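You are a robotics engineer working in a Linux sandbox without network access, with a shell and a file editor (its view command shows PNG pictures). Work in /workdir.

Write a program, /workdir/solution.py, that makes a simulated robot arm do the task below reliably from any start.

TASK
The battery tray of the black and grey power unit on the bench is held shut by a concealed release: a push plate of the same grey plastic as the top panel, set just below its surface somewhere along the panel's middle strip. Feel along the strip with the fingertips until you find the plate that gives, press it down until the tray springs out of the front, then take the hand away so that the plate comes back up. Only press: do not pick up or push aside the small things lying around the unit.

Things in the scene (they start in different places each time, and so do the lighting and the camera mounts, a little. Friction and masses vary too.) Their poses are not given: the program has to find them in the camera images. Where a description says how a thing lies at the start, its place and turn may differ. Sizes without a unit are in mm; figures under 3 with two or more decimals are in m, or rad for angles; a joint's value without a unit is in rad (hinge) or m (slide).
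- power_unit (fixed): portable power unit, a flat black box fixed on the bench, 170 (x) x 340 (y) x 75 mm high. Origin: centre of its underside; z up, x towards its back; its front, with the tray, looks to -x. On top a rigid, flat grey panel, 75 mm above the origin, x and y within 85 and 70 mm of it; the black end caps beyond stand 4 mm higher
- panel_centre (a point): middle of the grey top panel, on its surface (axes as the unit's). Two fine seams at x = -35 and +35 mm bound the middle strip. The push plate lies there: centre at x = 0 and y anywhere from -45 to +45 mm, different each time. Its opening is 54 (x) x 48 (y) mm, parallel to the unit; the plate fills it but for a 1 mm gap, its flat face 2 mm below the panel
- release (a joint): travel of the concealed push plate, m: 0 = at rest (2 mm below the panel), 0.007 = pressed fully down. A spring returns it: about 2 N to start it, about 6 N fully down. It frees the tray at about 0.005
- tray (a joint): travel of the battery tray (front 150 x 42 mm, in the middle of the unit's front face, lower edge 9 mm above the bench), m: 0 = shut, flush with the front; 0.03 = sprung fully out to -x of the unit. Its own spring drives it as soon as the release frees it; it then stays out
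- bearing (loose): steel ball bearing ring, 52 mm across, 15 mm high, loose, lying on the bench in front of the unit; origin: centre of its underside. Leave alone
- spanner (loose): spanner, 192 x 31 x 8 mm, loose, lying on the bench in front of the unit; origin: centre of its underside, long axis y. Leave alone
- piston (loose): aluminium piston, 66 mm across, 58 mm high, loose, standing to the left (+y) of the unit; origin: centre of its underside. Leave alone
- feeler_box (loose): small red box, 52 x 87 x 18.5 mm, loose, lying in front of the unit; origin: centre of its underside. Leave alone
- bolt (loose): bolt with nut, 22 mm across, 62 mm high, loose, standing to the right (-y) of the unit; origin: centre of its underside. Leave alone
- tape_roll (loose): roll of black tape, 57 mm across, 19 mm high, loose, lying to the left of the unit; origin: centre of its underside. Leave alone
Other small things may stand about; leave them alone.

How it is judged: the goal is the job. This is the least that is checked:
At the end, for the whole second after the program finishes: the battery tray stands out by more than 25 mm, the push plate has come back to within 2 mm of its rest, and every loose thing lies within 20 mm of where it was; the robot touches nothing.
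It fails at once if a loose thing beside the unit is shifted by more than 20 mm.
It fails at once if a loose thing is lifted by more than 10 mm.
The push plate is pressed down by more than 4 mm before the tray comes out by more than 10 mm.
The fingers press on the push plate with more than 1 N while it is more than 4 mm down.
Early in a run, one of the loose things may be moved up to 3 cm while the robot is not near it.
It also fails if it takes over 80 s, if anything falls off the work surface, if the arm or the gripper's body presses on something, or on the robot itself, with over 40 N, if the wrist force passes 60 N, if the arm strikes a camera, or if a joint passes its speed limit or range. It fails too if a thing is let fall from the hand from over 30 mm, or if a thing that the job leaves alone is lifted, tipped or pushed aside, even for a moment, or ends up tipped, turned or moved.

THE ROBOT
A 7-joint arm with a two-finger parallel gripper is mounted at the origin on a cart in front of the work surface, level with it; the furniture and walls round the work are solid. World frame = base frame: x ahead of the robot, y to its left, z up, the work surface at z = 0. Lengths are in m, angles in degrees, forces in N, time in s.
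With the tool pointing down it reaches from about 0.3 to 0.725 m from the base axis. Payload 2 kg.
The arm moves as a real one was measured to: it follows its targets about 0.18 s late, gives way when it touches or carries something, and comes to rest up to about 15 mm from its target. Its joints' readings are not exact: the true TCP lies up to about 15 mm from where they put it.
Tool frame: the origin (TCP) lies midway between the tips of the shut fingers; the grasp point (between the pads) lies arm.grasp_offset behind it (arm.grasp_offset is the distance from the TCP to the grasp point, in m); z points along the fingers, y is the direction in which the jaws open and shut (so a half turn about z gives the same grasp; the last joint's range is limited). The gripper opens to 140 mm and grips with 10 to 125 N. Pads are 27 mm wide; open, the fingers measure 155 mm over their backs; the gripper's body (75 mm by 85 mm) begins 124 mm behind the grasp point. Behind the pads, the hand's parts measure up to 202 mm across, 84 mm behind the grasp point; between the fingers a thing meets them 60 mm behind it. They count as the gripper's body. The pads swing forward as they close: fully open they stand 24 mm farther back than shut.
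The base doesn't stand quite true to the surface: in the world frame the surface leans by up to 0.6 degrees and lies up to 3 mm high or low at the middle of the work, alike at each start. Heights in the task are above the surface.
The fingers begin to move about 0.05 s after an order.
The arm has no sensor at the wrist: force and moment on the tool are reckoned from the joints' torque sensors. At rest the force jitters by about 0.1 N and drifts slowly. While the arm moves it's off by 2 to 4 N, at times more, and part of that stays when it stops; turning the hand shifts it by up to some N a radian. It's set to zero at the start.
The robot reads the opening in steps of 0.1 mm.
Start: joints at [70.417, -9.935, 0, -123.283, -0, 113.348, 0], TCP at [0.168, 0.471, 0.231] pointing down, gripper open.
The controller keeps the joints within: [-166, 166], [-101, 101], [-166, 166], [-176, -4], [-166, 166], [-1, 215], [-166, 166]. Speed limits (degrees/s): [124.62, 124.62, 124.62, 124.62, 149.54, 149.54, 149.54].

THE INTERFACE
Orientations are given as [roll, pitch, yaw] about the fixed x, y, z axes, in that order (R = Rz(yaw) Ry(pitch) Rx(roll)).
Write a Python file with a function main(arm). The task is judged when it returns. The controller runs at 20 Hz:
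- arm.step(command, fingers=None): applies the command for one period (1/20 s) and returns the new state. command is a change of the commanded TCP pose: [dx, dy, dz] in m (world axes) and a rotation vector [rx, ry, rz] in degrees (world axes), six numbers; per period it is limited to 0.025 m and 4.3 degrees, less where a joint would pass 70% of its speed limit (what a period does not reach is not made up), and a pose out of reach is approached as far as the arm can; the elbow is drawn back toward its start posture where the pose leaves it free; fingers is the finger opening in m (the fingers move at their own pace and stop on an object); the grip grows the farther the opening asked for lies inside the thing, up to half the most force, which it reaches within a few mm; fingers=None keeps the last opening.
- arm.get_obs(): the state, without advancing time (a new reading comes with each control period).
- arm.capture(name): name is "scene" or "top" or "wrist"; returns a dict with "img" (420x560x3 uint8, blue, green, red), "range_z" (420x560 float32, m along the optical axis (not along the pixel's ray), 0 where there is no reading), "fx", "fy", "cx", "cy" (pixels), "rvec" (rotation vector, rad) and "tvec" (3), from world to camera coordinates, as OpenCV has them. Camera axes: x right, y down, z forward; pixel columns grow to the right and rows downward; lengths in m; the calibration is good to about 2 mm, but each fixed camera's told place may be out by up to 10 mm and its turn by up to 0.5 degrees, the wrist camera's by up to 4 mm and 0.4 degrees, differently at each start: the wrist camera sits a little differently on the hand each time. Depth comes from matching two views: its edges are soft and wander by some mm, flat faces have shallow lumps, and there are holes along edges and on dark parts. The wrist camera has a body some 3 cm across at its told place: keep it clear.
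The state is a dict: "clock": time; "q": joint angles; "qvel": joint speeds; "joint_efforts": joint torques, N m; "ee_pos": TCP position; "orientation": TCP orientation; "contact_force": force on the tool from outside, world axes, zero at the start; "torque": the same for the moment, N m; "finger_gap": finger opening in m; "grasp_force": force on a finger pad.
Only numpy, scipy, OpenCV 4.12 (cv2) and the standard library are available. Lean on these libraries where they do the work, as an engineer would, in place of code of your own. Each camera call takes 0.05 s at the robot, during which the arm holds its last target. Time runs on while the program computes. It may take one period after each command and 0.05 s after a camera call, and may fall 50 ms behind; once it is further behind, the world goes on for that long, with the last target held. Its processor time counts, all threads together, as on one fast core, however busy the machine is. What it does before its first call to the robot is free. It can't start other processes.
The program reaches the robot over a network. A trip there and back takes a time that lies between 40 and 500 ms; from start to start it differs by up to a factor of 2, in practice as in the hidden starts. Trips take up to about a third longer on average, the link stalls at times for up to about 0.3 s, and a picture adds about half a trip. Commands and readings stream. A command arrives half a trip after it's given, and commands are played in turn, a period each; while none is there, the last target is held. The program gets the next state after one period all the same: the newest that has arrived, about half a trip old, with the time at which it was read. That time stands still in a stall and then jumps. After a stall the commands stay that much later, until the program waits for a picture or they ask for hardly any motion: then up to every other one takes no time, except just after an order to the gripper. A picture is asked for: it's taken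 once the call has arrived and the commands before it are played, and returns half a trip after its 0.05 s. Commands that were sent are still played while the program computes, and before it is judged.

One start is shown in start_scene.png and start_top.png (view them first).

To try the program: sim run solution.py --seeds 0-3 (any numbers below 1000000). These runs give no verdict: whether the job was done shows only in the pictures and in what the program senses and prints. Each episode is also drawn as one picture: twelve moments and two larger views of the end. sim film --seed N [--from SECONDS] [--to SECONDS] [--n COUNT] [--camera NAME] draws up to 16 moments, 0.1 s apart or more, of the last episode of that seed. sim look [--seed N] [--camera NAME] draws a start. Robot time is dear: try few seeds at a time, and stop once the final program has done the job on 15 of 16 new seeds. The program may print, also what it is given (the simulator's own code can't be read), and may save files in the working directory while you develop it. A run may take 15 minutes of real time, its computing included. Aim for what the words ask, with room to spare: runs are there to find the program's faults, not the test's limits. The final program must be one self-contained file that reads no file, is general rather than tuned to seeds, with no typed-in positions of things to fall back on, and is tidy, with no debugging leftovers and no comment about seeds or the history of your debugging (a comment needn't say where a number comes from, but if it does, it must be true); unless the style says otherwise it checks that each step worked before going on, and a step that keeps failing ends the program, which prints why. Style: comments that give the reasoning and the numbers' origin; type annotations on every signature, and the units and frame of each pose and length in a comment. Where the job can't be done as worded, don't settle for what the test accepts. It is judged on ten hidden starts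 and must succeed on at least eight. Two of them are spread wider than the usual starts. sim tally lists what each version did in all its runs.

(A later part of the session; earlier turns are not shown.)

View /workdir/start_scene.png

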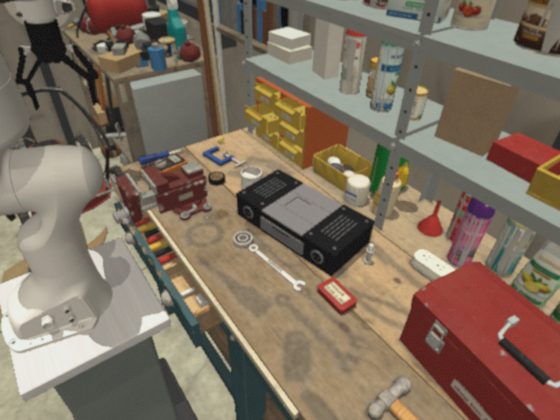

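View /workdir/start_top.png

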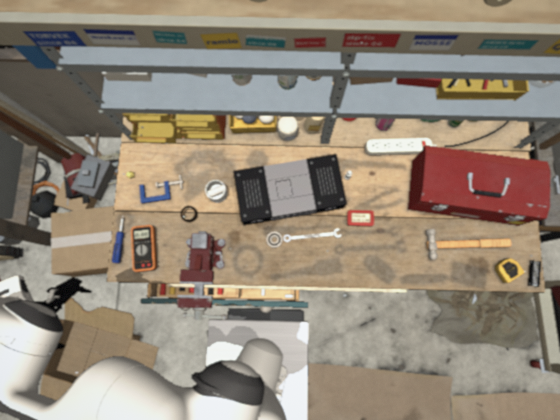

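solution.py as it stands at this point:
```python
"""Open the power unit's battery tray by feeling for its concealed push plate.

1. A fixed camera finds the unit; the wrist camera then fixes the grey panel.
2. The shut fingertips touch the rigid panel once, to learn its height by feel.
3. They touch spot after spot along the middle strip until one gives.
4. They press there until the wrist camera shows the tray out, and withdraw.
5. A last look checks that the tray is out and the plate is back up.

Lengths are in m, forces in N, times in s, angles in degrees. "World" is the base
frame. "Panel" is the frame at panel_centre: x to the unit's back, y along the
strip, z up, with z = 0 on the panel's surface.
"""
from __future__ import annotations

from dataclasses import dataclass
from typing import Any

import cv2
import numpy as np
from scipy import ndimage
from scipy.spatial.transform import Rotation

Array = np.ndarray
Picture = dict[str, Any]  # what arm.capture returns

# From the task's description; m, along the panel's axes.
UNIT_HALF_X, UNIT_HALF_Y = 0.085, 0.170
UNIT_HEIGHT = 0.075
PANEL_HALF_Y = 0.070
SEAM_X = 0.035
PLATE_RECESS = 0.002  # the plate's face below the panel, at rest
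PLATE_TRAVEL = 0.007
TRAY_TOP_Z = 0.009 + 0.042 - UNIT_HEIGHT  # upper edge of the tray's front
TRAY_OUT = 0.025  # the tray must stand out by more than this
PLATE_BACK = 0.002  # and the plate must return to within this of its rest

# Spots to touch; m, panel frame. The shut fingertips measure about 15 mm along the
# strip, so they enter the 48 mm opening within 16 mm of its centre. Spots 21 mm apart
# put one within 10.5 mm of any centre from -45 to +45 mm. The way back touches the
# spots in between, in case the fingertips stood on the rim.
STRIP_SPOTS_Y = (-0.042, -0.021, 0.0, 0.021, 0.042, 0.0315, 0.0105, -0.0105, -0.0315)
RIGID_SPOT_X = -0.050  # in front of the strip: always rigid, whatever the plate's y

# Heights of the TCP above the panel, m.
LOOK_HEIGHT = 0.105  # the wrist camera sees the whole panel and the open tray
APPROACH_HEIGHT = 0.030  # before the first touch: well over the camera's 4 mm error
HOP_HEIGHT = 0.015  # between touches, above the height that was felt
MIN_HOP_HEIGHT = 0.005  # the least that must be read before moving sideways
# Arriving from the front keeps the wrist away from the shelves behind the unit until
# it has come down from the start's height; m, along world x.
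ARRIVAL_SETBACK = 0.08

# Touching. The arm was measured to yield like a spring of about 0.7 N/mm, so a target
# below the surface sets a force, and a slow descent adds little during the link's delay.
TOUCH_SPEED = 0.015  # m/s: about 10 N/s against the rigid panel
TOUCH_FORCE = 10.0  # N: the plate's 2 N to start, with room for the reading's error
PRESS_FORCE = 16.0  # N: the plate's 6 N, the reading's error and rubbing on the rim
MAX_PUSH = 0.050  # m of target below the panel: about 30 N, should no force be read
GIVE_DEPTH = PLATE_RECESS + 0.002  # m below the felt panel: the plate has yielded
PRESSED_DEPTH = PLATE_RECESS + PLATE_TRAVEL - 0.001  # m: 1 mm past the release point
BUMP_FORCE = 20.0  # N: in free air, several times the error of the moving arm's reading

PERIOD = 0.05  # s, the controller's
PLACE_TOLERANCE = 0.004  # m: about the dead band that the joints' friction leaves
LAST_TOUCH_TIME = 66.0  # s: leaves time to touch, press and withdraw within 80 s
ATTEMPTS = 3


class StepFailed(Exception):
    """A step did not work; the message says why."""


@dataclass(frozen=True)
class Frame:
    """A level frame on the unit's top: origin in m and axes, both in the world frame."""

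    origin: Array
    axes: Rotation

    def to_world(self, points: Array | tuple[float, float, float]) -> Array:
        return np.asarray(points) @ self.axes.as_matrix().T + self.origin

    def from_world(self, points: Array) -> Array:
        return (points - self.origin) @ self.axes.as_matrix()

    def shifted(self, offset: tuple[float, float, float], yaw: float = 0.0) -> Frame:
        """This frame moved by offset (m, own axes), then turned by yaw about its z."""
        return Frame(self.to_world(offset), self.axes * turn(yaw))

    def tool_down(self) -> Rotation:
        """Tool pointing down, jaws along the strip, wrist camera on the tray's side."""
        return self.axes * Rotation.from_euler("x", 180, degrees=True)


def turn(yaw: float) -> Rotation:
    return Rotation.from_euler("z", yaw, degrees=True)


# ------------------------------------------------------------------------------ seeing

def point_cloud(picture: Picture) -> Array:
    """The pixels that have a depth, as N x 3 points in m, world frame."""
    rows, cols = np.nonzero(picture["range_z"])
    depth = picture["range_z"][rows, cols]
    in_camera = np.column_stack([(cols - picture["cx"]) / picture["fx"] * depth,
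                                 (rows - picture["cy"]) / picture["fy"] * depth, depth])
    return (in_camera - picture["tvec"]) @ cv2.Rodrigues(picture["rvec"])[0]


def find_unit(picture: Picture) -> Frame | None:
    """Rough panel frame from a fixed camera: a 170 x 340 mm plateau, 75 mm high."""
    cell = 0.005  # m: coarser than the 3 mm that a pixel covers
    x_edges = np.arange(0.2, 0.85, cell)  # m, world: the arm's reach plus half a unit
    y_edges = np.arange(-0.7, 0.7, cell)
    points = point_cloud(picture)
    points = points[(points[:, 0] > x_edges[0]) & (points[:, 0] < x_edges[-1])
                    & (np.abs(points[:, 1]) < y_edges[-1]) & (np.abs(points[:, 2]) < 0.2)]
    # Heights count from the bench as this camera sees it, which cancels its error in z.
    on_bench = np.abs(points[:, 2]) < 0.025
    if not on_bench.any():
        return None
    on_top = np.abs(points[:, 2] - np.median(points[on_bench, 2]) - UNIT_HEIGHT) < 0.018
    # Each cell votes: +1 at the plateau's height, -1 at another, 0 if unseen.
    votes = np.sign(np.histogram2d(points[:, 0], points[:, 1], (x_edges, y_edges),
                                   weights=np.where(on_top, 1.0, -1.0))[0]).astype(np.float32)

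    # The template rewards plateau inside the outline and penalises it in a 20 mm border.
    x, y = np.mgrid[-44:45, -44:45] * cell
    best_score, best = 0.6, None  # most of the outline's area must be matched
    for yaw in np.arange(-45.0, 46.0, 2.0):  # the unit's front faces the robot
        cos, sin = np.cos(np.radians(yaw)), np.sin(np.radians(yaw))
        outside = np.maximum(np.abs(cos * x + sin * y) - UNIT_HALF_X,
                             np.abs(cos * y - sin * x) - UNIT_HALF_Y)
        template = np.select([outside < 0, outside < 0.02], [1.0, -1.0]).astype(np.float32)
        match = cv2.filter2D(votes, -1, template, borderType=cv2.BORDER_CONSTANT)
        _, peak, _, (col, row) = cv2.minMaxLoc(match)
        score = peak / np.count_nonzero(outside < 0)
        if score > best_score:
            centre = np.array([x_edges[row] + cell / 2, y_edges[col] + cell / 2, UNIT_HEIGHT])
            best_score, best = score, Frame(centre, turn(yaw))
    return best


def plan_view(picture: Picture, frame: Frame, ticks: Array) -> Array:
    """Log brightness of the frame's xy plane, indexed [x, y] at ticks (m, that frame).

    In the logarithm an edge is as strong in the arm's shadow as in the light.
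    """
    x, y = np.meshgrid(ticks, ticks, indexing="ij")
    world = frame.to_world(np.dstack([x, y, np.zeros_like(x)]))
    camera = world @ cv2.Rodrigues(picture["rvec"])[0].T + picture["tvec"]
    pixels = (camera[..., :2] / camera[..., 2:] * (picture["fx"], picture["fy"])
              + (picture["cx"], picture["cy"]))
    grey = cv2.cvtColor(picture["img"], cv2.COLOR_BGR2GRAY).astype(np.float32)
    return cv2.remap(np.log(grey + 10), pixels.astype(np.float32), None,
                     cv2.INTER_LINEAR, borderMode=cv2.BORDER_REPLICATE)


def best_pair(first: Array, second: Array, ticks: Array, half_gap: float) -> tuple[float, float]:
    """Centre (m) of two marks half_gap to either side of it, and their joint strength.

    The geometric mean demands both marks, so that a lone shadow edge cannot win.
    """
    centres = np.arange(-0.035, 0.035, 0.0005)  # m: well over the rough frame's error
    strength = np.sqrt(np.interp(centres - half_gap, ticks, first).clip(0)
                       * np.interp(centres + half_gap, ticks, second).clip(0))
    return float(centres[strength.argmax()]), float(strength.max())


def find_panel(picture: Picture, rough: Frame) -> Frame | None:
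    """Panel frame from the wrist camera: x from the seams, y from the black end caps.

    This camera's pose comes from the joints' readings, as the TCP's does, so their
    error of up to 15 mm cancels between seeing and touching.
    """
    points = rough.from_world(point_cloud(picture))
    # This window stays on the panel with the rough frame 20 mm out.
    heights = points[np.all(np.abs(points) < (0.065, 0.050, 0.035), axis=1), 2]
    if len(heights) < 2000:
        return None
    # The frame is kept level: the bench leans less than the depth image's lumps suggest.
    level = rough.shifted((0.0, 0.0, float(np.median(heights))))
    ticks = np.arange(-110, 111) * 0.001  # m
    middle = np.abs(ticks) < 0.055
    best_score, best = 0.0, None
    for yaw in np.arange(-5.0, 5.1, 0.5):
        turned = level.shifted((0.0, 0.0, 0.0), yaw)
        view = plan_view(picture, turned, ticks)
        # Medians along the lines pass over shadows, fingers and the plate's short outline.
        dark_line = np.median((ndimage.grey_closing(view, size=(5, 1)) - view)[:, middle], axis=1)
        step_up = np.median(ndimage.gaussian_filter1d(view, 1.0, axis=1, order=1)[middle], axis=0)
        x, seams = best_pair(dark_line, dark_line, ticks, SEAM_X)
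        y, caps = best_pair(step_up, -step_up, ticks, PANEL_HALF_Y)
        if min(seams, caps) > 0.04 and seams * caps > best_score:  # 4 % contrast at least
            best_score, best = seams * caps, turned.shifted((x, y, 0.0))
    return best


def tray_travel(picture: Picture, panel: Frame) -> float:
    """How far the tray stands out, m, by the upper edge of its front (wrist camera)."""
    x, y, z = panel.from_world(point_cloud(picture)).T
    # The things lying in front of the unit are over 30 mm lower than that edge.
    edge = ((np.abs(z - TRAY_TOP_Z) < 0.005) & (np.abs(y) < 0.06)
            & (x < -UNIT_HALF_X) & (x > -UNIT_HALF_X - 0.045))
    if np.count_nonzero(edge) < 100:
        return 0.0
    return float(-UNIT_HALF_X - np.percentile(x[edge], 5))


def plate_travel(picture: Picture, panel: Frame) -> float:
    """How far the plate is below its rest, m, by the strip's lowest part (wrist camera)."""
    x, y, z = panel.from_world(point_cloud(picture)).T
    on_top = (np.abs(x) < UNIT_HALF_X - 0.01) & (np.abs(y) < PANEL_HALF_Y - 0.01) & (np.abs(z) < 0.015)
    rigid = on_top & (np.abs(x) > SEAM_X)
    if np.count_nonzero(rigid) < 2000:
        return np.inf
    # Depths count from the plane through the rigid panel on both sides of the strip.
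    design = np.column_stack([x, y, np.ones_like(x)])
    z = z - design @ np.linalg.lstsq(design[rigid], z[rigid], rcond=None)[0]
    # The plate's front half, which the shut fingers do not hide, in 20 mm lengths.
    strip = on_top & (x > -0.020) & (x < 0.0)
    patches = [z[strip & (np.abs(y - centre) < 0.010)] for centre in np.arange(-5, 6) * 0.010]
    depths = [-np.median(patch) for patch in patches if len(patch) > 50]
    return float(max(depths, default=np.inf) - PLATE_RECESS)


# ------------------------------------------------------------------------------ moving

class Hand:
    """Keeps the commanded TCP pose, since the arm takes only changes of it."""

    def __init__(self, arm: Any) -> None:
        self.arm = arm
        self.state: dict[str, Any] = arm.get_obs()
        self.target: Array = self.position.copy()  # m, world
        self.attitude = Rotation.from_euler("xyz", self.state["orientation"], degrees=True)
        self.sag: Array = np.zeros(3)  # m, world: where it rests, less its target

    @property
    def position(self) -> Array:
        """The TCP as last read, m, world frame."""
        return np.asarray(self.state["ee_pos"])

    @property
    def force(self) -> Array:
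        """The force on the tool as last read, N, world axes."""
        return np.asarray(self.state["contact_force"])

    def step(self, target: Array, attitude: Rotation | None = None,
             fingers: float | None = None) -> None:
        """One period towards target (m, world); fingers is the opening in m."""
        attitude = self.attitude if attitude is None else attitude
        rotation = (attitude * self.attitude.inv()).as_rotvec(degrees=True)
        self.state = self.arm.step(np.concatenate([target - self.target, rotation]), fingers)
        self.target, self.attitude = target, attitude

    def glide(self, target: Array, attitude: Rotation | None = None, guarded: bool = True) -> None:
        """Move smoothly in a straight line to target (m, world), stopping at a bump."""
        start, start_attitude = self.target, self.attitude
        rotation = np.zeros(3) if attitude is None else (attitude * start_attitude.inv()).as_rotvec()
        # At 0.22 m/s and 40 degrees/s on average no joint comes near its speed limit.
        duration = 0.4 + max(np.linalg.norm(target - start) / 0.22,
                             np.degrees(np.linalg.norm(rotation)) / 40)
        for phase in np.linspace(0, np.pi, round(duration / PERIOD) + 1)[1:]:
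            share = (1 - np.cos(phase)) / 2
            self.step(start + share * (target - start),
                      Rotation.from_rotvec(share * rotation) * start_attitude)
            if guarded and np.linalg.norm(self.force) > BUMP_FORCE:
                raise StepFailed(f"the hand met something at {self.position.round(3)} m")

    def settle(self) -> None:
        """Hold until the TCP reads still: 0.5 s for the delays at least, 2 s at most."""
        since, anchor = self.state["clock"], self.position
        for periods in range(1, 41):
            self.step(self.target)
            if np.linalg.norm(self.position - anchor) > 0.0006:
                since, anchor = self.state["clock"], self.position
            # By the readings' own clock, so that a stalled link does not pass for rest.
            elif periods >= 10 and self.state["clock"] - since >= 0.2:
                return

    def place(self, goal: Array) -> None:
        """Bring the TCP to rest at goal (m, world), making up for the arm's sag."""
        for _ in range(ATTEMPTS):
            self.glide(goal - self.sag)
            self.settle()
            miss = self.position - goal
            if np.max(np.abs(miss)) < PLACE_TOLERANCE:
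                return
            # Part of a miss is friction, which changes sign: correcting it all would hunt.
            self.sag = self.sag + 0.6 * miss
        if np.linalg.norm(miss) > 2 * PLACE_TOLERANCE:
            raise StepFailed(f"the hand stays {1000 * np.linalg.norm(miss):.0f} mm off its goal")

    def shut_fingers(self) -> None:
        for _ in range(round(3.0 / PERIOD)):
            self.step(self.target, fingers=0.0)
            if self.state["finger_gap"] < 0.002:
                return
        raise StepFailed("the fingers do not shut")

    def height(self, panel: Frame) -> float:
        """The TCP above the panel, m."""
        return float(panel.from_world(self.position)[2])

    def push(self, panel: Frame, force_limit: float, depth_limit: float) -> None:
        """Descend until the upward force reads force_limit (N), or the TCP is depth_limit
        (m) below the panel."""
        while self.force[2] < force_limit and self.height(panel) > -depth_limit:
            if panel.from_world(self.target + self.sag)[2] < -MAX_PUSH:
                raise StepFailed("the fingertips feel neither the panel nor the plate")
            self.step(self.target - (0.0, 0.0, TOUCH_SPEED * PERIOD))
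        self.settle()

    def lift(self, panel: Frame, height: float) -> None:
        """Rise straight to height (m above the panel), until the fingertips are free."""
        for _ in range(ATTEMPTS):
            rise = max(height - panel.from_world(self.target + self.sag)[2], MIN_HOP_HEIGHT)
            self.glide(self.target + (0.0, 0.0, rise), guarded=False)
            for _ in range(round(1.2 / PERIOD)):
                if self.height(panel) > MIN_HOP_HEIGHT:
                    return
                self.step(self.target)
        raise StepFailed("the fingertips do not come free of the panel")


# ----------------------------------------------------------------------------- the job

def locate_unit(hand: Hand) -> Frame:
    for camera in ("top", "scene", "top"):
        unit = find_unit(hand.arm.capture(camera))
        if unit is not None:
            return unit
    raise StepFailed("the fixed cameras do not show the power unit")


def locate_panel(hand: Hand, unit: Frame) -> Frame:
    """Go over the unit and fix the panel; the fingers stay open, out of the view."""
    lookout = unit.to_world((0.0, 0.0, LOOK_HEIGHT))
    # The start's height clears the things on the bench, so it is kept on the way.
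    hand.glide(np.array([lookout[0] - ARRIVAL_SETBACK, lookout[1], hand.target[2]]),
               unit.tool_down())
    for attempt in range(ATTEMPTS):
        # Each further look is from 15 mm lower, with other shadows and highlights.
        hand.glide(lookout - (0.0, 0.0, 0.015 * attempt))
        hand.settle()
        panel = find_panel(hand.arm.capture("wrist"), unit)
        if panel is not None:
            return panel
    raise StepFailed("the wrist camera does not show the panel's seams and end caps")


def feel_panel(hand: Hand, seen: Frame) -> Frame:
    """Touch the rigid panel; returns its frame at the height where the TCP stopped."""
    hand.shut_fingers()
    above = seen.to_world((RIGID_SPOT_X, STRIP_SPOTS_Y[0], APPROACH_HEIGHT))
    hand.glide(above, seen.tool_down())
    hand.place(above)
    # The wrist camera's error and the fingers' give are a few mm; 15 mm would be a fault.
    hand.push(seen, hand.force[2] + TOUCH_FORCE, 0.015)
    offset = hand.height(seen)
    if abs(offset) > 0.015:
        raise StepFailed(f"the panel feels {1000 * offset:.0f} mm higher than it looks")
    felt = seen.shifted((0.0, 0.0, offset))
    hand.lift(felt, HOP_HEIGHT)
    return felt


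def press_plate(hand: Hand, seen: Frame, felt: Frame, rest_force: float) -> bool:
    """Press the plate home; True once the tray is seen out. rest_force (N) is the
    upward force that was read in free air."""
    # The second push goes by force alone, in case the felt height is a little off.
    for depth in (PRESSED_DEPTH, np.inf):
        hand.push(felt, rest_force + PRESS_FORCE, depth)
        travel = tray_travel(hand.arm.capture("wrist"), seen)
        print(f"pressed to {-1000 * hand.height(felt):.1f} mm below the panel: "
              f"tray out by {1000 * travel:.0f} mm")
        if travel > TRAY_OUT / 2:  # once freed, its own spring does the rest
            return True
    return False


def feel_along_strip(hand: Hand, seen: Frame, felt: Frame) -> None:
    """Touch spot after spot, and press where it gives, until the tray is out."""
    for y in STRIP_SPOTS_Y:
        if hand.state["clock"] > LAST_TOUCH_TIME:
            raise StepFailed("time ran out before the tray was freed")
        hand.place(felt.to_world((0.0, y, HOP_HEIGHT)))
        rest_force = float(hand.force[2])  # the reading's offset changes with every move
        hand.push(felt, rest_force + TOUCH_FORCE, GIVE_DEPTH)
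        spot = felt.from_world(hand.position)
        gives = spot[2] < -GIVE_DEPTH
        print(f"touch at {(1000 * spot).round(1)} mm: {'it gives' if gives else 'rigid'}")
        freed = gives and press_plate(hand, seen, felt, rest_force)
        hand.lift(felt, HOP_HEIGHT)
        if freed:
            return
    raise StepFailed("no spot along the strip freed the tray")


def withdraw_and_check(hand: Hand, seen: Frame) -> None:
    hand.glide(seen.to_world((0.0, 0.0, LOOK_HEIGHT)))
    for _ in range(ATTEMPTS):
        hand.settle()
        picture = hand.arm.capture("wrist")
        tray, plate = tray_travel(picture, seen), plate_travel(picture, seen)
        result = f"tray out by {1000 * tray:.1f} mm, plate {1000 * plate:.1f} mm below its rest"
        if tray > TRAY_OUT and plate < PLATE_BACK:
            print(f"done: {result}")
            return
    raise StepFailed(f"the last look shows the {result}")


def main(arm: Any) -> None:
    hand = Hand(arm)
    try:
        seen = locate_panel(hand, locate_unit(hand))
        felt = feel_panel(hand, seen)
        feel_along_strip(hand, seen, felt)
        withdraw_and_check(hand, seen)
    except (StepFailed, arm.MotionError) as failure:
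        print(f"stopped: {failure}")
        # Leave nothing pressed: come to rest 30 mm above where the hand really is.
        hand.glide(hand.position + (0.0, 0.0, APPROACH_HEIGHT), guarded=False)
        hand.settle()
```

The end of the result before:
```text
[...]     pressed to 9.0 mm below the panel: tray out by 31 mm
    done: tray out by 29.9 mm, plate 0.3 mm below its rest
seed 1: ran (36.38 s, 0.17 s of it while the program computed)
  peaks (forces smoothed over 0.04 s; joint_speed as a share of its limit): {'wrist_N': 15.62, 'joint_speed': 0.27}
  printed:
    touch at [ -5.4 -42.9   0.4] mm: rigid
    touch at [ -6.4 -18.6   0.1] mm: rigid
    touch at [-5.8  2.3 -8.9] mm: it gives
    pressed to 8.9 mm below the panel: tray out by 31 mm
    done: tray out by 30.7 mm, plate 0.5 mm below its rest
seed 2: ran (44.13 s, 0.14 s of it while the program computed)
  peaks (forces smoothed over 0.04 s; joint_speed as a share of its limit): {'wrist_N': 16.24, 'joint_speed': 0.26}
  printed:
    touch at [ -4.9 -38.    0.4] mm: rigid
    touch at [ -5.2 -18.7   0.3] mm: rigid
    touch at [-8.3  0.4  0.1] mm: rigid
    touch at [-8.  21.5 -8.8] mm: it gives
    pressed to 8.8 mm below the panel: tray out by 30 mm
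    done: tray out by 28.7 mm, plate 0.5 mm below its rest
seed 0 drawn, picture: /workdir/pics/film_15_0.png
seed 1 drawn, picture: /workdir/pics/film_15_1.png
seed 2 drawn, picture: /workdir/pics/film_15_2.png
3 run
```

```bash
cd /workdir; python3 - <<'E'
s=open('solution.py').read()
def R(a,b):
    global s
    assert s.count(a)==1,a
    s=s.replace(a,b)
a=s.index('    def place(');b=s.index('    def shut_fingers')
s=s[:a]+'''    def hover_over(self, spot: Array) -> None:
        """Move sideways so that a descent will land on spot (m, world).

        Joint friction leaves the TCP some mm off its target, differently going up and
        going down. So the aim is corrected by the last landing, not by the miss up here.
        """
        self.glide(np.append(spot[:2] - self.landing_miss, self.target[2]))
        self.settle()

'''+s[b:]
R('''        self.sag: Array = np.zeros(3)  # m, world: where it rests, less its target
''','''        self.landing_miss: Array = np.zeros(2)  # m, world xy: last touch less its target
''')
R('panel.from_world(self.target + self.sag)[2] < -MAX_PUSH','panel.from_world(self.target)[2] < -MAX_PUSH')
R('''TOUCH_SPEED * PERIOD))
        self.settle()
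''','''TOUCH_SPEED * PERIOD))
        self.settle()
        self.landing_miss = (self.position - self.target)[:2]
''')
a=s.index('    def lift(');b=s.index('            for _ in range(round(1.2')
s=s[:a]+'''    def lift(self, panel: Frame) -> None:
        """Rise straight up until the fingertips are free of the panel."""
        for attempt in range(1, ATTEMPTS + 1):  # higher each time, should the arm sag
            self.glide(np.append(self.target[:2], panel.origin[2] + attempt * HOP_HEIGHT),
                       guarded=False)
'''+s[b:]
s=s.replace('hand.lift(felt, HOP_HEIGHT)','hand.lift(felt)')
R('''    above = seen.to_world((RIGID_SPOT_X, STRIP_SPOTS_Y[0], APPROACH_HEIGHT))
    hand.glide(above, seen.tool_down())
    hand.place(above)
''','''    hand.glide(seen.to_world((*RIGID_SPOT, APPROACH_HEIGHT)), seen.tool_down())
    hand.settle()
''')
R("RIGID_SPOT_X = -0.050  # in front of the strip: always rigid, whatever the plate's y",
"RIGID_SPOT = (-0.050, -0.030)  # in front of the strip and well clear of the end cap")
R("hand.place(felt.to_world((0.0, y, HOP_HEIGHT)))","hand.hover_over(felt.to_world((0.0, y, 0.0)))")
R("PLACE_TOLERANCE = 0.004  # m: about the dead band that the joints' friction leaves\n","")
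R("# before the first touch: well over the camera's 4 mm error","# before the first touch: over the arm's 15 mm miss and the camera's error")
open('solution.py','w').write(s)
E
sim run solution.py --seeds 3-6
```

```text
seed 3: ran (35.65 s, 0.17 s of it while the program computed)
  peaks (forces smoothed over 0.04 s; joint_speed as a share of its limit): {'wrist_N': 16.15, 'joint_speed': 0.25}
  printed:
    touch at [ -6.5 -39.9   0.5] mm: rigid
    touch at [  2.3 -23.5   0.4] mm: rigid
    touch at [ 4.  -0.2 -8.6] mm: it gives
    pressed to 8.6 mm below the panel: tray out by 31 mm
    done: tray out by 29.5 mm, plate 0.7 mm below its rest
seed 4: ran (30.62 s, 0.17 s of it while the program computed)
  peaks (forces smoothed over 0.04 s; joint_speed as a share of its limit): {'wrist_N': 17.16, 'joint_speed': 0.25}
  printed:
    touch at [ -6.2 -41.6   0.5] mm: rigid
    touch at [  2.6 -23.7  -8.6] mm: it gives
    pressed to 8.6 mm below the panel: tray out by 32 mm
    done: tray out by 29.9 mm, plate 0.4 mm below its rest
seed 5: ran (23.44 s, 0.17 s of it while the program computed)
  peaks (forces smoothed over 0.04 s; joint_speed as a share of its limit): {'wrist_N': 15.06, 'joint_speed': 0.26}
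  printed:
    touch at [ -5.2 -40.7  -8.6] mm: it gives
    pressed to 8.6 mm below the panel: tray out by 31 mm
    done: tray out by 29.7 mm, plate 0.7 mm below its rest
seed 6: ran (35.97 s, 0.14 s of it while the program computed)
  peaks (forces smoothed over 0.04 s; joint_speed as a share of its limit): {'wrist_N': 15.2, 'joint_speed': 0.25}
  printed:
    touch at [ -6.7 -39.9   0.3] mm: rigid
    touch at [  6.3 -23.6   0.2] mm: rigid
    touch at [ 0.3 -0.6 -9. ] mm: it gives
    pressed to 9.0 mm below the panel: tray out by 31 mm
    done: tray out by 31.1 mm, plate 0.4 mm below its rest
seed 3 drawn, picture: /workdir/pics/film_19_3.png
seed 4 drawn, picture: /workdir/pics/film_19_4.png
seed 5 drawn, picture: /workdir/pics/film_19_5.png
seed 6 drawn, picture: /workdir/pics/film_19_6.png
4 run
```

```bash
cd /workdir; cat > dev/mk.py <<'E'
s=open('solution.py').read()
s+='''

import pickle,time
_main=main;LOG=[];CAP=[];PAN=[]
_step=Hand.step
def step(self,*a,**k):
    _step(self,*a,**k);LOG.append((self.target.copy(),self.state))
Hand.step=step
_fp=feel_panel
def feel_panel(h,seen):
    PAN.append((seen.origin,seen.axes.as_matrix()));return _fp(h,seen)
def main(arm):
    _main(arm);pickle.dump((LOG,PAN),open('/workdir/dev/log.pkl','wb'))
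'''
open('dev/logged.py','w').write(s)
E
cat > dev/pl.py <<'E'
import pickle,numpy as np
np.set_printoptions(precision=1,suppress=True,linewidth=200)
L,P=pickle.load(open('dev/log.pkl','rb'));c,R=P[0]
for t,o in L[120::4]:print('%.1f'%o['clock'],(t-c)@R*1e3,(o['ee_pos']-c)@R*1e3,o['contact_force'],o['orientation'])
E
python3 dev/mk.py; sim run dev/logged.py --seeds 6; python3 dev/pl.py
```

```text
seed 6: ran (35.97 s, 0.14 s of it while the program computed)
  peaks (forces smoothed over 0.04 s; joint_speed as a share of its limit): {'wrist_N': 15.2, 'joint_speed': 0.25}
  printed:
    touch at [ -6.7 -39.9   0.3] mm: rigid
    touch at [  6.3 -23.6   0.2] mm: rigid
    touch at [ 0.3 -0.6 -9. ] mm: it gives
    pressed to 9.0 mm below the panel: tray out by 31 mm
    done: tray out by 31.1 mm, plate 0.4 mm below its rest
seed 6 drawn, picture: /workdir/pics/film_20_6.png
1 run
7.1 [ -3.    7.  102.8] [ -8.4   8.  101.2] [-0.2 -1.4  0.4] [179.2   0.5  16. ]
7.3 [ -3.    7.  102.8] [ -8.3   8.2 101.1] [-0.1 -1.7  0.8] [179.2   0.5  16. ]
7.5 [ -3.    7.  102.8] [ -8.3   8.2 101.1] [-0.2 -1.8  1. ] [179.2   0.5  16. ]
7.7 [ -4.6   5.8 100.4] [ -8.2   8.3 101.1] [-0.1 -1.6  1. ] [179.2   0.5  16. ]
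7.9 [-16.   -3.3  82.7] [ -8.2   8.4 101. ] [-0.  -1.5  1.1] [179.2   0.5  16.1]
8.1 [-32.9 -16.6  56.5] [ -8.5   7.9 101. ] [ 0.2 -0.9  1.6] [179.3   0.5  16. ]
8.3 [-46.5 -27.2  35.5] [-13.6   0.2  95.2] [ 1.5 -0.   2.3] [179.3   0.6  15.8]
8.5 [-50. -30.  30.] [-27.1 -13.7  72.5] [ 1.1 -1.4  2.1] [179.3   0.9  15.4]
8.7 [-50. -30.  30.] [-43.9 -26.9  45.4] [ 1.  -0.5  0.8] [179.3   1.2  15.1]
8.9 [-50. -30.  30.] [-52.9 -33.1  32.3] [ 0.8 -2.4  1.4] [179.3   1.3  15. ]
9.1 [-50. -30.  30.] [-52.6 -33.3  31.7] [ 1.2 -2.   1.5] [179.3   1.2  15.1]
9.3 [-50. -30.  30.] [-51.7 -32.4  31.7] [ 0.7 -3.5  0.7] [179.3   1.2  15.2]
9.5 [-50.  -30.   28.5] [-51.6 -32.3  31.6] [ 0.9 -3.9  0.5] [179.3   1.1  15.2]
9.7 [-50.  -30.   25.5] [-51.5 -32.3  31.6] [ 0.9 -3.9  0.7] [179.4   1.1  15.2]
9.9 [-50.  -30.   22.5] [-51.3 -32.2  31.6] [ 0.7 -3.9  0.6] [179.4   1.1  15.2]
10.1 [-50.  -30.   19.5] [-51.2 -32.1  30.8] [ 0.7 -2.7  1. ] [179.4   1.   15.2]
10.3 [-50.  -30.   16.5] [-51.5 -31.6  29. ] [ 1.1 -3.   1.5] [179.4   0.9  15.2]
10.5 [-50.  -30.   13.5] [-51.7 -31.3  25.6] [ 0.8 -2.8  2.3] [179.4   0.9  15.2]
10.7 [-50.  -30.   10.5] [-51.7 -31.3  22.8] [-0.1 -2.6  2.8] [179.4   0.9  15.2]
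10.9 [-50.  -30.    7.5] [-51.6 -31.3  19.7] [-0.5 -2.4  2.9] [179.4   0.9  15.2]
11.1 [-50.  -30.    4.5] [-51.5 -31.3  16.4] [-1.  -3.   2.4] [179.4   0.9  15.2]
11.3 [-50.  -30.    1.5] [-51.5 -31.3  13.4] [ 0.2 -3.2  2.9] [179.4   0.9  15.2]
11.5 [-50.  -30.   -1.5] [-51.4 -31.2  10.3] [ 0.3 -2.9  2.8] [179.5   0.9  15.2]
11.7 [-50.  -30.   -4.5] [-51.4 -31.2   7.4] [ 0.7 -3.5  2.8] [179.5   0.9  15.2]
11.9 [-50.  -30.   -7.5] [-51.3 -31.2   4.7] [ 0.5 -3.3  2.4] [179.5   0.9  15.2]
12.1 [-50.  -30.  -10.5] [-51.3 -31.1   1.5] [-0.1 -2.8  2.6] [179.5   0.9  15.2]
12.2 [-50.  -30.  -13.5] [-51.2 -31.2   0.8] [-2.2 -2.7  6.9] [179.5   0.8  15.2]
12.5 [-50.  -30.  -16.5] [-51.3 -31.2   0.8] [-2.1 -2.7  7.3] [179.5   0.8  15.2]
12.7 [-50.  -30.  -19.5] [-51.3 -31.2   0.7] [-2.4 -2.7  9.1] [179.5   0.8  15.2]
12.9 [-50.  -30.  -21.8] [-51.3 -31.2   0.7] [-3.1 -2.4 11.4] [179.5   0.8  15.2]
13.1 [-50.  -30.  -21.8] [-51.3 -31.2   0.6] [-3.8 -2.1 13.7] [179.5   0.8  15.2]
13.3 [-50.  -30.  -21.8] [-51.3 -31.2   0.6] [-4.5 -1.9 15.8] [179.6   0.8  15.2]
13.5 [-50.  -30.  -15.3] [-51.3 -31.2   0.6] [-4.6 -2.  15.8] [179.6   0.8  15.2]
13.7 [-50.  -30.    4.7] [-51.3 -31.2   0.5] [-4.6 -2.1 16. ] [179.6   0.8  15.2]
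13.9 [-50.  -30.   15.6] [-51.3 -31.2   0.6] [-4.2 -2.2 14.7] [179.6   0.7  15.2]
14.1 [-50.  -30.   15.6] [-51.1 -31.3   0.9] [-2.3 -3.   3.8] [179.6   0.7  15.2]
14.3 [-50.  -30.   15.6] [-49.5 -31.7   4.4] [ 0.  -3.   0.1] [179.4   0.4  15.2]
14.5 [-43.6 -31.4  15.6] [-48.4 -32.1  10.4] [ 0.3 -2.3 -0.4] [179.2   0.1  15.2]
14.6 [-21.3 -36.   15.6] [-48.4 -32.1  11.6] [ 0.  -2.3 -0.5] [179.1   0.1  15.2]
14.9 [ -1.7 -40.2  15.6] [-48.4 -32.   11.7] [-0.1 -2.6 -0. ] [179.2   0.1  15.2]
15.1 [  1.3 -40.8  15.6] [-45.8 -31.1  13. ] [-0.4 -3.1 -0.4] [179.1  -0.1  15.5]
15.3 [  1.3 -40.8  15.6] [-33.5 -32.9  18.3] [-0.9 -2.6  0.2] [178.9  -0.4  16.1]
15.5 [  1.3 -40.8  15.6] [-13.6 -37.9  19.5] [ 0.3 -1.8  0.4] [178.9  -0.5  16.9]
15.7 [  1.3 -40.8  15.6] [ -5.6 -40.8  16.5] [-0.5 -1.4  1.6] [179.1  -0.4  17. ]
15.9 [  1.3 -40.8  15.6] [ -4.3 -41.8  15.4] [ 0.4 -0.6  0.7] [179.2  -0.2  17. ]
16.1 [  1.3 -40.8  15.6] [ -4.  -42.   15.9] [ 0.5 -0.8  0.2] [179.2  -0.2  17. ]
16.3 [  1.3 -40.8  14.8] [ -4.  -42.   15.9] [ 0.5 -0.8  0.3] [179.2  -0.2  17. ]
16.5 [  1.3 -40.8  11.8] [ -4.  -42.   15.9] [ 0.5 -0.9  0.4] [179.2  -0.2  17. ]
16.7 [  1.3 -40.8   8.8] [ -4.  -42.   15.9] [ 0.7 -1.   0.3] [179.2  -0.2  17. ]
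16.9 [  1.3 -40.8   5.8] [ -4.5 -41.6  14.6] [ 1.2 -1.6  0.7] [179.2  -0.1  17. ]
17.1 [  1.3 -40.8   2.8] [ -5.2 -41.1  12.4] [ 2.  -2.   0.8] [179.4   0.   17. ]
17.3 [  1.3 -40.8  -0.2] [ -6.4 -40.2   8.7] [ 1.4 -1.4  0.8] [179.6   0.3  17. ]
17.5 [  1.3 -40.8  -3.2] [ -7.  -39.7   7. ] [ 2.1 -1.3  1. ] [179.7   0.4  17. ]
17.7 [  1.3 -40.8  -6.2] [ -7.3 -39.5   5.2] [ 1.7 -1.2  0.4] [179.8   0.5  17. ]
17.9 [  1.3 -40.8  -9.2] [ -7.  -39.7   2.9] [ 1.4 -1.4  0.3] [179.8   0.5  17. ]
18.1 [  1.3 -40.8 -12.2] [ -6.7 -39.9   1.1] [-0.7 -1.2  4.1] [179.8   0.5  17. ]
18.3 [  1.3 -40.8 -15.2] [ -6.7 -39.9   1.1] [-0.6 -1.2  4.3] [179.8   0.5  17. ]
18.5 [  1.3 -40.8 -18.2] [ -6.7 -39.9   1.1] [-1.2 -1.1  5.7] [179.8   0.5  17. ]
18.7 [  1.3 -40.8 -21.2] [ -6.7 -39.9   1. ] [-1.8 -1.1  7.4] [179.8   0.5  17. ]
18.9 [  1.3 -40.8 -24.2] [ -6.7 -39.9   1. ] [-2.5 -1.   8.9] [179.8   0.5  17. ]
19.1 [  1.3 -40.8 -27.2] [ -6.7 -39.9   0.9] [-3.  -0.8 10.7] [179.8   0.5  17. ]
19.3 [  1.3 -40.8 -27.2] [ -6.7 -39.9   0.9] [-3.6 -0.5 12.4] [179.8   0.6  17. ]
19.5 [  1.3 -40.8 -27.2] [ -6.7 -39.9   0.8] [-4.1 -0.5 14.2] [179.8   0.6  17. ]
19.7 [  1.3 -40.8 -24.3] [ -6.7 -39.9   0.8] [-4.2 -0.5 14.7] [179.8   0.6  17. ]
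19.9 [  1.3 -40.8  -5.8] [ -6.7 -39.9   0.8] [-4.3 -0.4 14.7] [179.8   0.6  17. ]
20.1 [  1.3 -40.8  12.7] [ -6.7 -39.9   0.8] [-4.3 -0.4 14.7] [179.8   0.6  17. ]
20.1 [  1.3 -40.8  15.6] [ -6.7 -39.9   0.9] [-3.8 -0.3 12.9] [179.8   0.5  17. ]
20.5 [  1.3 -40.8  15.6] [ -4.2 -41.8   3.6] [-0.5 -1.3  0.1] [179.6   0.3  17. ]
20.7 [  1.4 -40.3  15.6] [ -1.3 -44.    7.4] [-0.  -2.3 -1.3] [179.4  -0.   17. ]
20.9 [  4.6 -31.3  15.6] [ -0.6 -44.6  10.4] [ 0.1 -2.4 -1.1] [179.3  -0.1  17. ]
21.1 [  7.8 -22.4  15.6] [ -0.7 -44.5  10.9] [ 0.1 -2.7 -1.5] [179.3  -0.1  17. ]
21.3 [  8.  -21.9  15.6] [  2.  -40.6  10.9] [ 0.7 -4.2  0.2] [179.4  -0.1  17. ]
21.5 [  8.  -21.9  15.6] [  9.3 -30.2  11.4] [-0.7 -3.6  1.2] [179.4  -0.1  17.1]
21.7 [  8.  -21.9  15.6] [ 11.4 -27.2  11.9] [ 0.6 -3.5  0.7] [179.4  -0.1  17.1]
21.9 [  8.  -21.9  15.6] [ 11.3 -27.2  12. ] [ 0.5 -3.6  0.8] [179.4  -0.1  17.1]
22.1 [  8.  -21.9  12.6] [ 11.3 -27.2  12. ] [ 0.4 -3.2  0.7] [179.4  -0.1  17.1]
22.3 [  8.  -21.9   9.6] [ 11.3 -27.2  12. ] [ 0.3 -3.1  0.8] [179.4  -0.1  17.1]
22.5 [  8.  -21.9   6.6] [ 11.3 -27.2  12. ] [ 0.3 -3.1  0.7] [179.4  -0.1  17.1]
22.7 [  8.  -21.9   3.6] [ 11.1 -27.1  11.7] [ 0.5 -2.6  0.2] [179.5  -0.1  17.1]
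22.9 [  8.  -21.9   0.6] [  9.6 -26.   10.2] [ 1.  -2.1  1.4] [179.6   0.1  17.1]
23.1 [  8.  -21.9  -2.4] [  8.  -24.8   8.5] [ 1.3 -2.6  2. ] [179.7   0.2  17.1]
23.3 [  8.  -21.9  -5.4] [  6.6 -23.8   6.1] [ 1.1 -3.4  2.2] [179.9   0.4  17.1]
23.5 [  8.  -21.9  -8.4] [  6.3 -23.6   3.1] [ 0.3 -3.3  2.8] [179.9   0.5  17.1]
23.7 [  8.  -21.9 -11.4] [  6.4 -23.6   1.1] [-1.6 -2.8  6.5] [179.9   0.5  17.1]
23.9 [  8.  -21.9 -14.4] [  6.3 -23.6   1. ] [-1.4 -3.   6.5] [179.9   0.5  17.1]
24.1 [  8.  -21.9 -17.4] [  6.3 -23.6   1. ] [-1.7 -3.1  8.3] [179.9   0.5  17.1]
24.3 [  8.  -21.9 -20.4] [  6.3 -23.6   0.9] [-2.4 -3.1 10.5] [179.9   0.5  17.1]
24.5 [  8.  -21.9 -21.2] [  6.3 -23.6   0.8] [-3.1 -3.1 12.6] [179.9   0.5  17.1]
24.7 [  8.  -21.9 -21.2] [  6.3 -23.6   0.8] [-3.7 -2.9 14.6] [179.9   0.5  17.1]
24.9 [  8.  -21.9 -20.4] [  6.3 -23.6   0.8] [-3.8 -2.8 14.9] [179.9   0.5  17.1]
25.1 [  8.  -21.9  -5.4] [  6.3 -23.6   0.8] [-3.8 -2.8 14.9] [179.9   0.5  17.1]
25.3 [  8.  -21.9  12.6] [  6.3 -23.6   0.8] [-3.8 -2.7 14.9] [179.9   0.5  17.1]
25.5 [  8.  -21.9  15.6] [  6.4 -23.7   1.1] [-1.7 -2.9  5.5] [179.9   0.5  17.1]
25.7 [  8.  -21.9  15.6] [  7.3 -24.3   3.6] [ 0.4 -2.8 -0. ] [179.8   0.3  17.1]
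25.9 [  7.4 -19.6  15.6] [  8.8 -25.4  10.1] [ 0.8 -2.8 -0.3] [179.5  -0.1  17.1]
26.0 [ 3.8 -6.5 15.6] [  8.9 -25.5  12.1] [ 0.2 -3.3 -0.9] [179.4  -0.2  17.1]
26.3 [ 1.6  1.7 15.6] [  8.8 -25.3  12.1] [ 0.4 -3.6 -0.9] [179.4  -0.2  17.1]
26.5 [ 1.6  1.7 15.6] [  9.9 -22.3  12.2] [ 0.6 -4.8 -0.1] [179.5  -0.1  17.1]
26.7 [ 1.6  1.7 15.6] [  9.1 -11.5  12.3] [ 1.9 -3.2  0.7] [179.6   0.1  17.1]
26.9 [ 1.6  1.7 15.6] [ 7.2 -5.6 13.4] [ 1.9 -2.8  0.9] [179.7   0.2  17.1]
27.1 [ 1.6  1.7 15.6] [ 6.3 -5.  13.8] [ 1.8 -3.5  0.7] [179.7   0.2  17.1]
27.3 [ 1.6  1.7 14.8] [ 6.  -4.8 13.6] [ 2.  -3.5  1. ] [179.7   0.2  17.1]
27.5 [ 1.6  1.7 11.8] [ 6.  -4.8 13.6] [ 2.2 -3.4  1. ] [179.7   0.2  17.1]
27.7 [1.6 1.7 8.8] [ 5.9 -4.7 13.4] [ 2.3 -3.4  1.3] [179.7   0.3  17.1]
27.9 [1.6 1.7 5.8] [ 4.3 -3.7 11.9] [ 1.3 -3.1  1.4] [179.8   0.4  17.1]
28.1 [1.6 1.7 2.8] [ 2.5 -2.4 10.2] [ 1.3 -3.3  1.8] [179.9   0.6  17.1]
28.3 [ 1.6  1.7 -0.2] [ 1.6 -1.8  8.5] [ 1.5 -2.6  2.1] [180.    0.6  17.1]
28.5 [ 1.6  1.7 -3.2] [ 0.9 -1.3  6.6] [ 2.  -2.4  1.3] [179.9   0.6  17.1]
28.7 [ 1.6  1.7 -6.2] [ 0.3 -0.9  4.7] [ 1.5 -3.1  0.9] [179.9   0.6  17.1]
28.9 [ 1.6  1.7 -9.2] [-0.1 -0.6  2.7] [ 1.2 -3.7  1.1] [179.9   0.5  17.1]
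29.1 [  1.6   1.7 -12.2] [-0.2 -0.5 -0.5] [ 0.8 -3.6  0.9] [179.9   0.5  17.1]
29.3 [  1.6   1.7 -15.2] [-0.1 -0.6 -1.3] [-1.  -4.2  4.3] [179.9   0.5  17.1]
29.5 [  1.6   1.7 -18.2] [-0.1 -0.5 -1.4] [-1.  -4.3  5. ] [179.9   0.5  17.1]
29.7 [  1.6   1.7 -21.2] [-0.1 -0.5 -2.2] [-0.4 -3.7  5.2] [179.8   0.4  17.1]
29.9 [  1.6   1.7 -24.2] [-0.  -0.5 -3.9] [-0.9 -3.8  7.4] [179.8   0.3  17.1]
30.1 [  1.6   1.7 -24.2] [ 0.1 -0.5 -6. ] [-0.7 -2.9  6.8] [179.8   0.3  17.1]
30.3 [  1.6   1.7 -24.2] [ 0.3 -0.6 -8.4] [-3.2 -2.6 11.4] [179.8   0.3  17.1]
30.5 [  1.6   1.7 -24.2] [ 0.3 -0.6 -8.4] [-3.3 -2.6 11.4] [179.8   0.3  17.1]
30.7 [  1.6   1.7 -24.2] [ 0.3 -0.6 -8.4] [-3.3 -2.6 11.5] [179.8   0.3  17.1]
30.8 [  1.6   1.7 -24.2] [ 0.3 -0.6 -8.4] [-3.2 -2.5 11.4] [179.8   0.3  17.1]
31.6 [  1.6   1.7 -18.4] [ 0.3 -0.6 -8.4] [-3.3 -2.5 11.6] [179.8   0.3  17.1]
31.8 [1.6 1.7 0.8] [ 0.3 -0.6 -8.4] [-3.4 -2.6 11.5] [179.8   0.3  17.1]
32.0 [ 1.6  1.7 14.9] [ 0.4 -0.7 -8.3] [-3.3 -2.4  8.3] [179.8   0.3  17.1]
32.2 [ 1.6  1.7 15.6] [ 0.2 -0.6 -4.6] [-1.8 -2.3  3.1] [179.7   0.2  17.1]
32.4 [ 1.6  1.7 15.6] [ 0.8 -1.1  7.2] [-0.7 -2.5  0.3] [179.4  -0.1  17.1]
32.6 [ 1.4  1.4 28.7] [ 0.9 -1.2 11.8] [ 0.1 -1.6 -0. ] [179.4  -0.2  17.1]
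32.8 [ 0.8  0.8 60.3] [ 0.7 -1.1 11.7] [ 0.2 -1.7 -0.1] [179.4  -0.2  17.1]
33.0 [ 0.2  0.2 91.9] [ 0.5 -1.  15.8] [ 0.6 -1.6 -2.4] [179.5  -0.1  17.1]
33.2 [  0.   0. 105.] [ 1.2 -1.9 40.2] [ 0.  -1.2 -3.7] [179.5   0.   17.1]
33.4 [  0.   0. 105.] [ 1.3 -2.5 77.1] [ 1.  -2.9  0.8] [179.3  -0.2  17. ]
33.5 [  0.   0. 105.] [ 0.5 -2.4 99.6] [ 1.4 -2.9  1.2] [179.1  -0.3  17. ]
33.8 [  0.   0. 105.] [ -0.4  -2.  103.8] [ 1.  -2.9  0.6] [179.2  -0.2  16.9]
34.0 [  0.   0. 105.] [ -0.6  -1.9 103.7] [ 1.2 -3.1  1.2] [179.2  -0.2  16.9]
```

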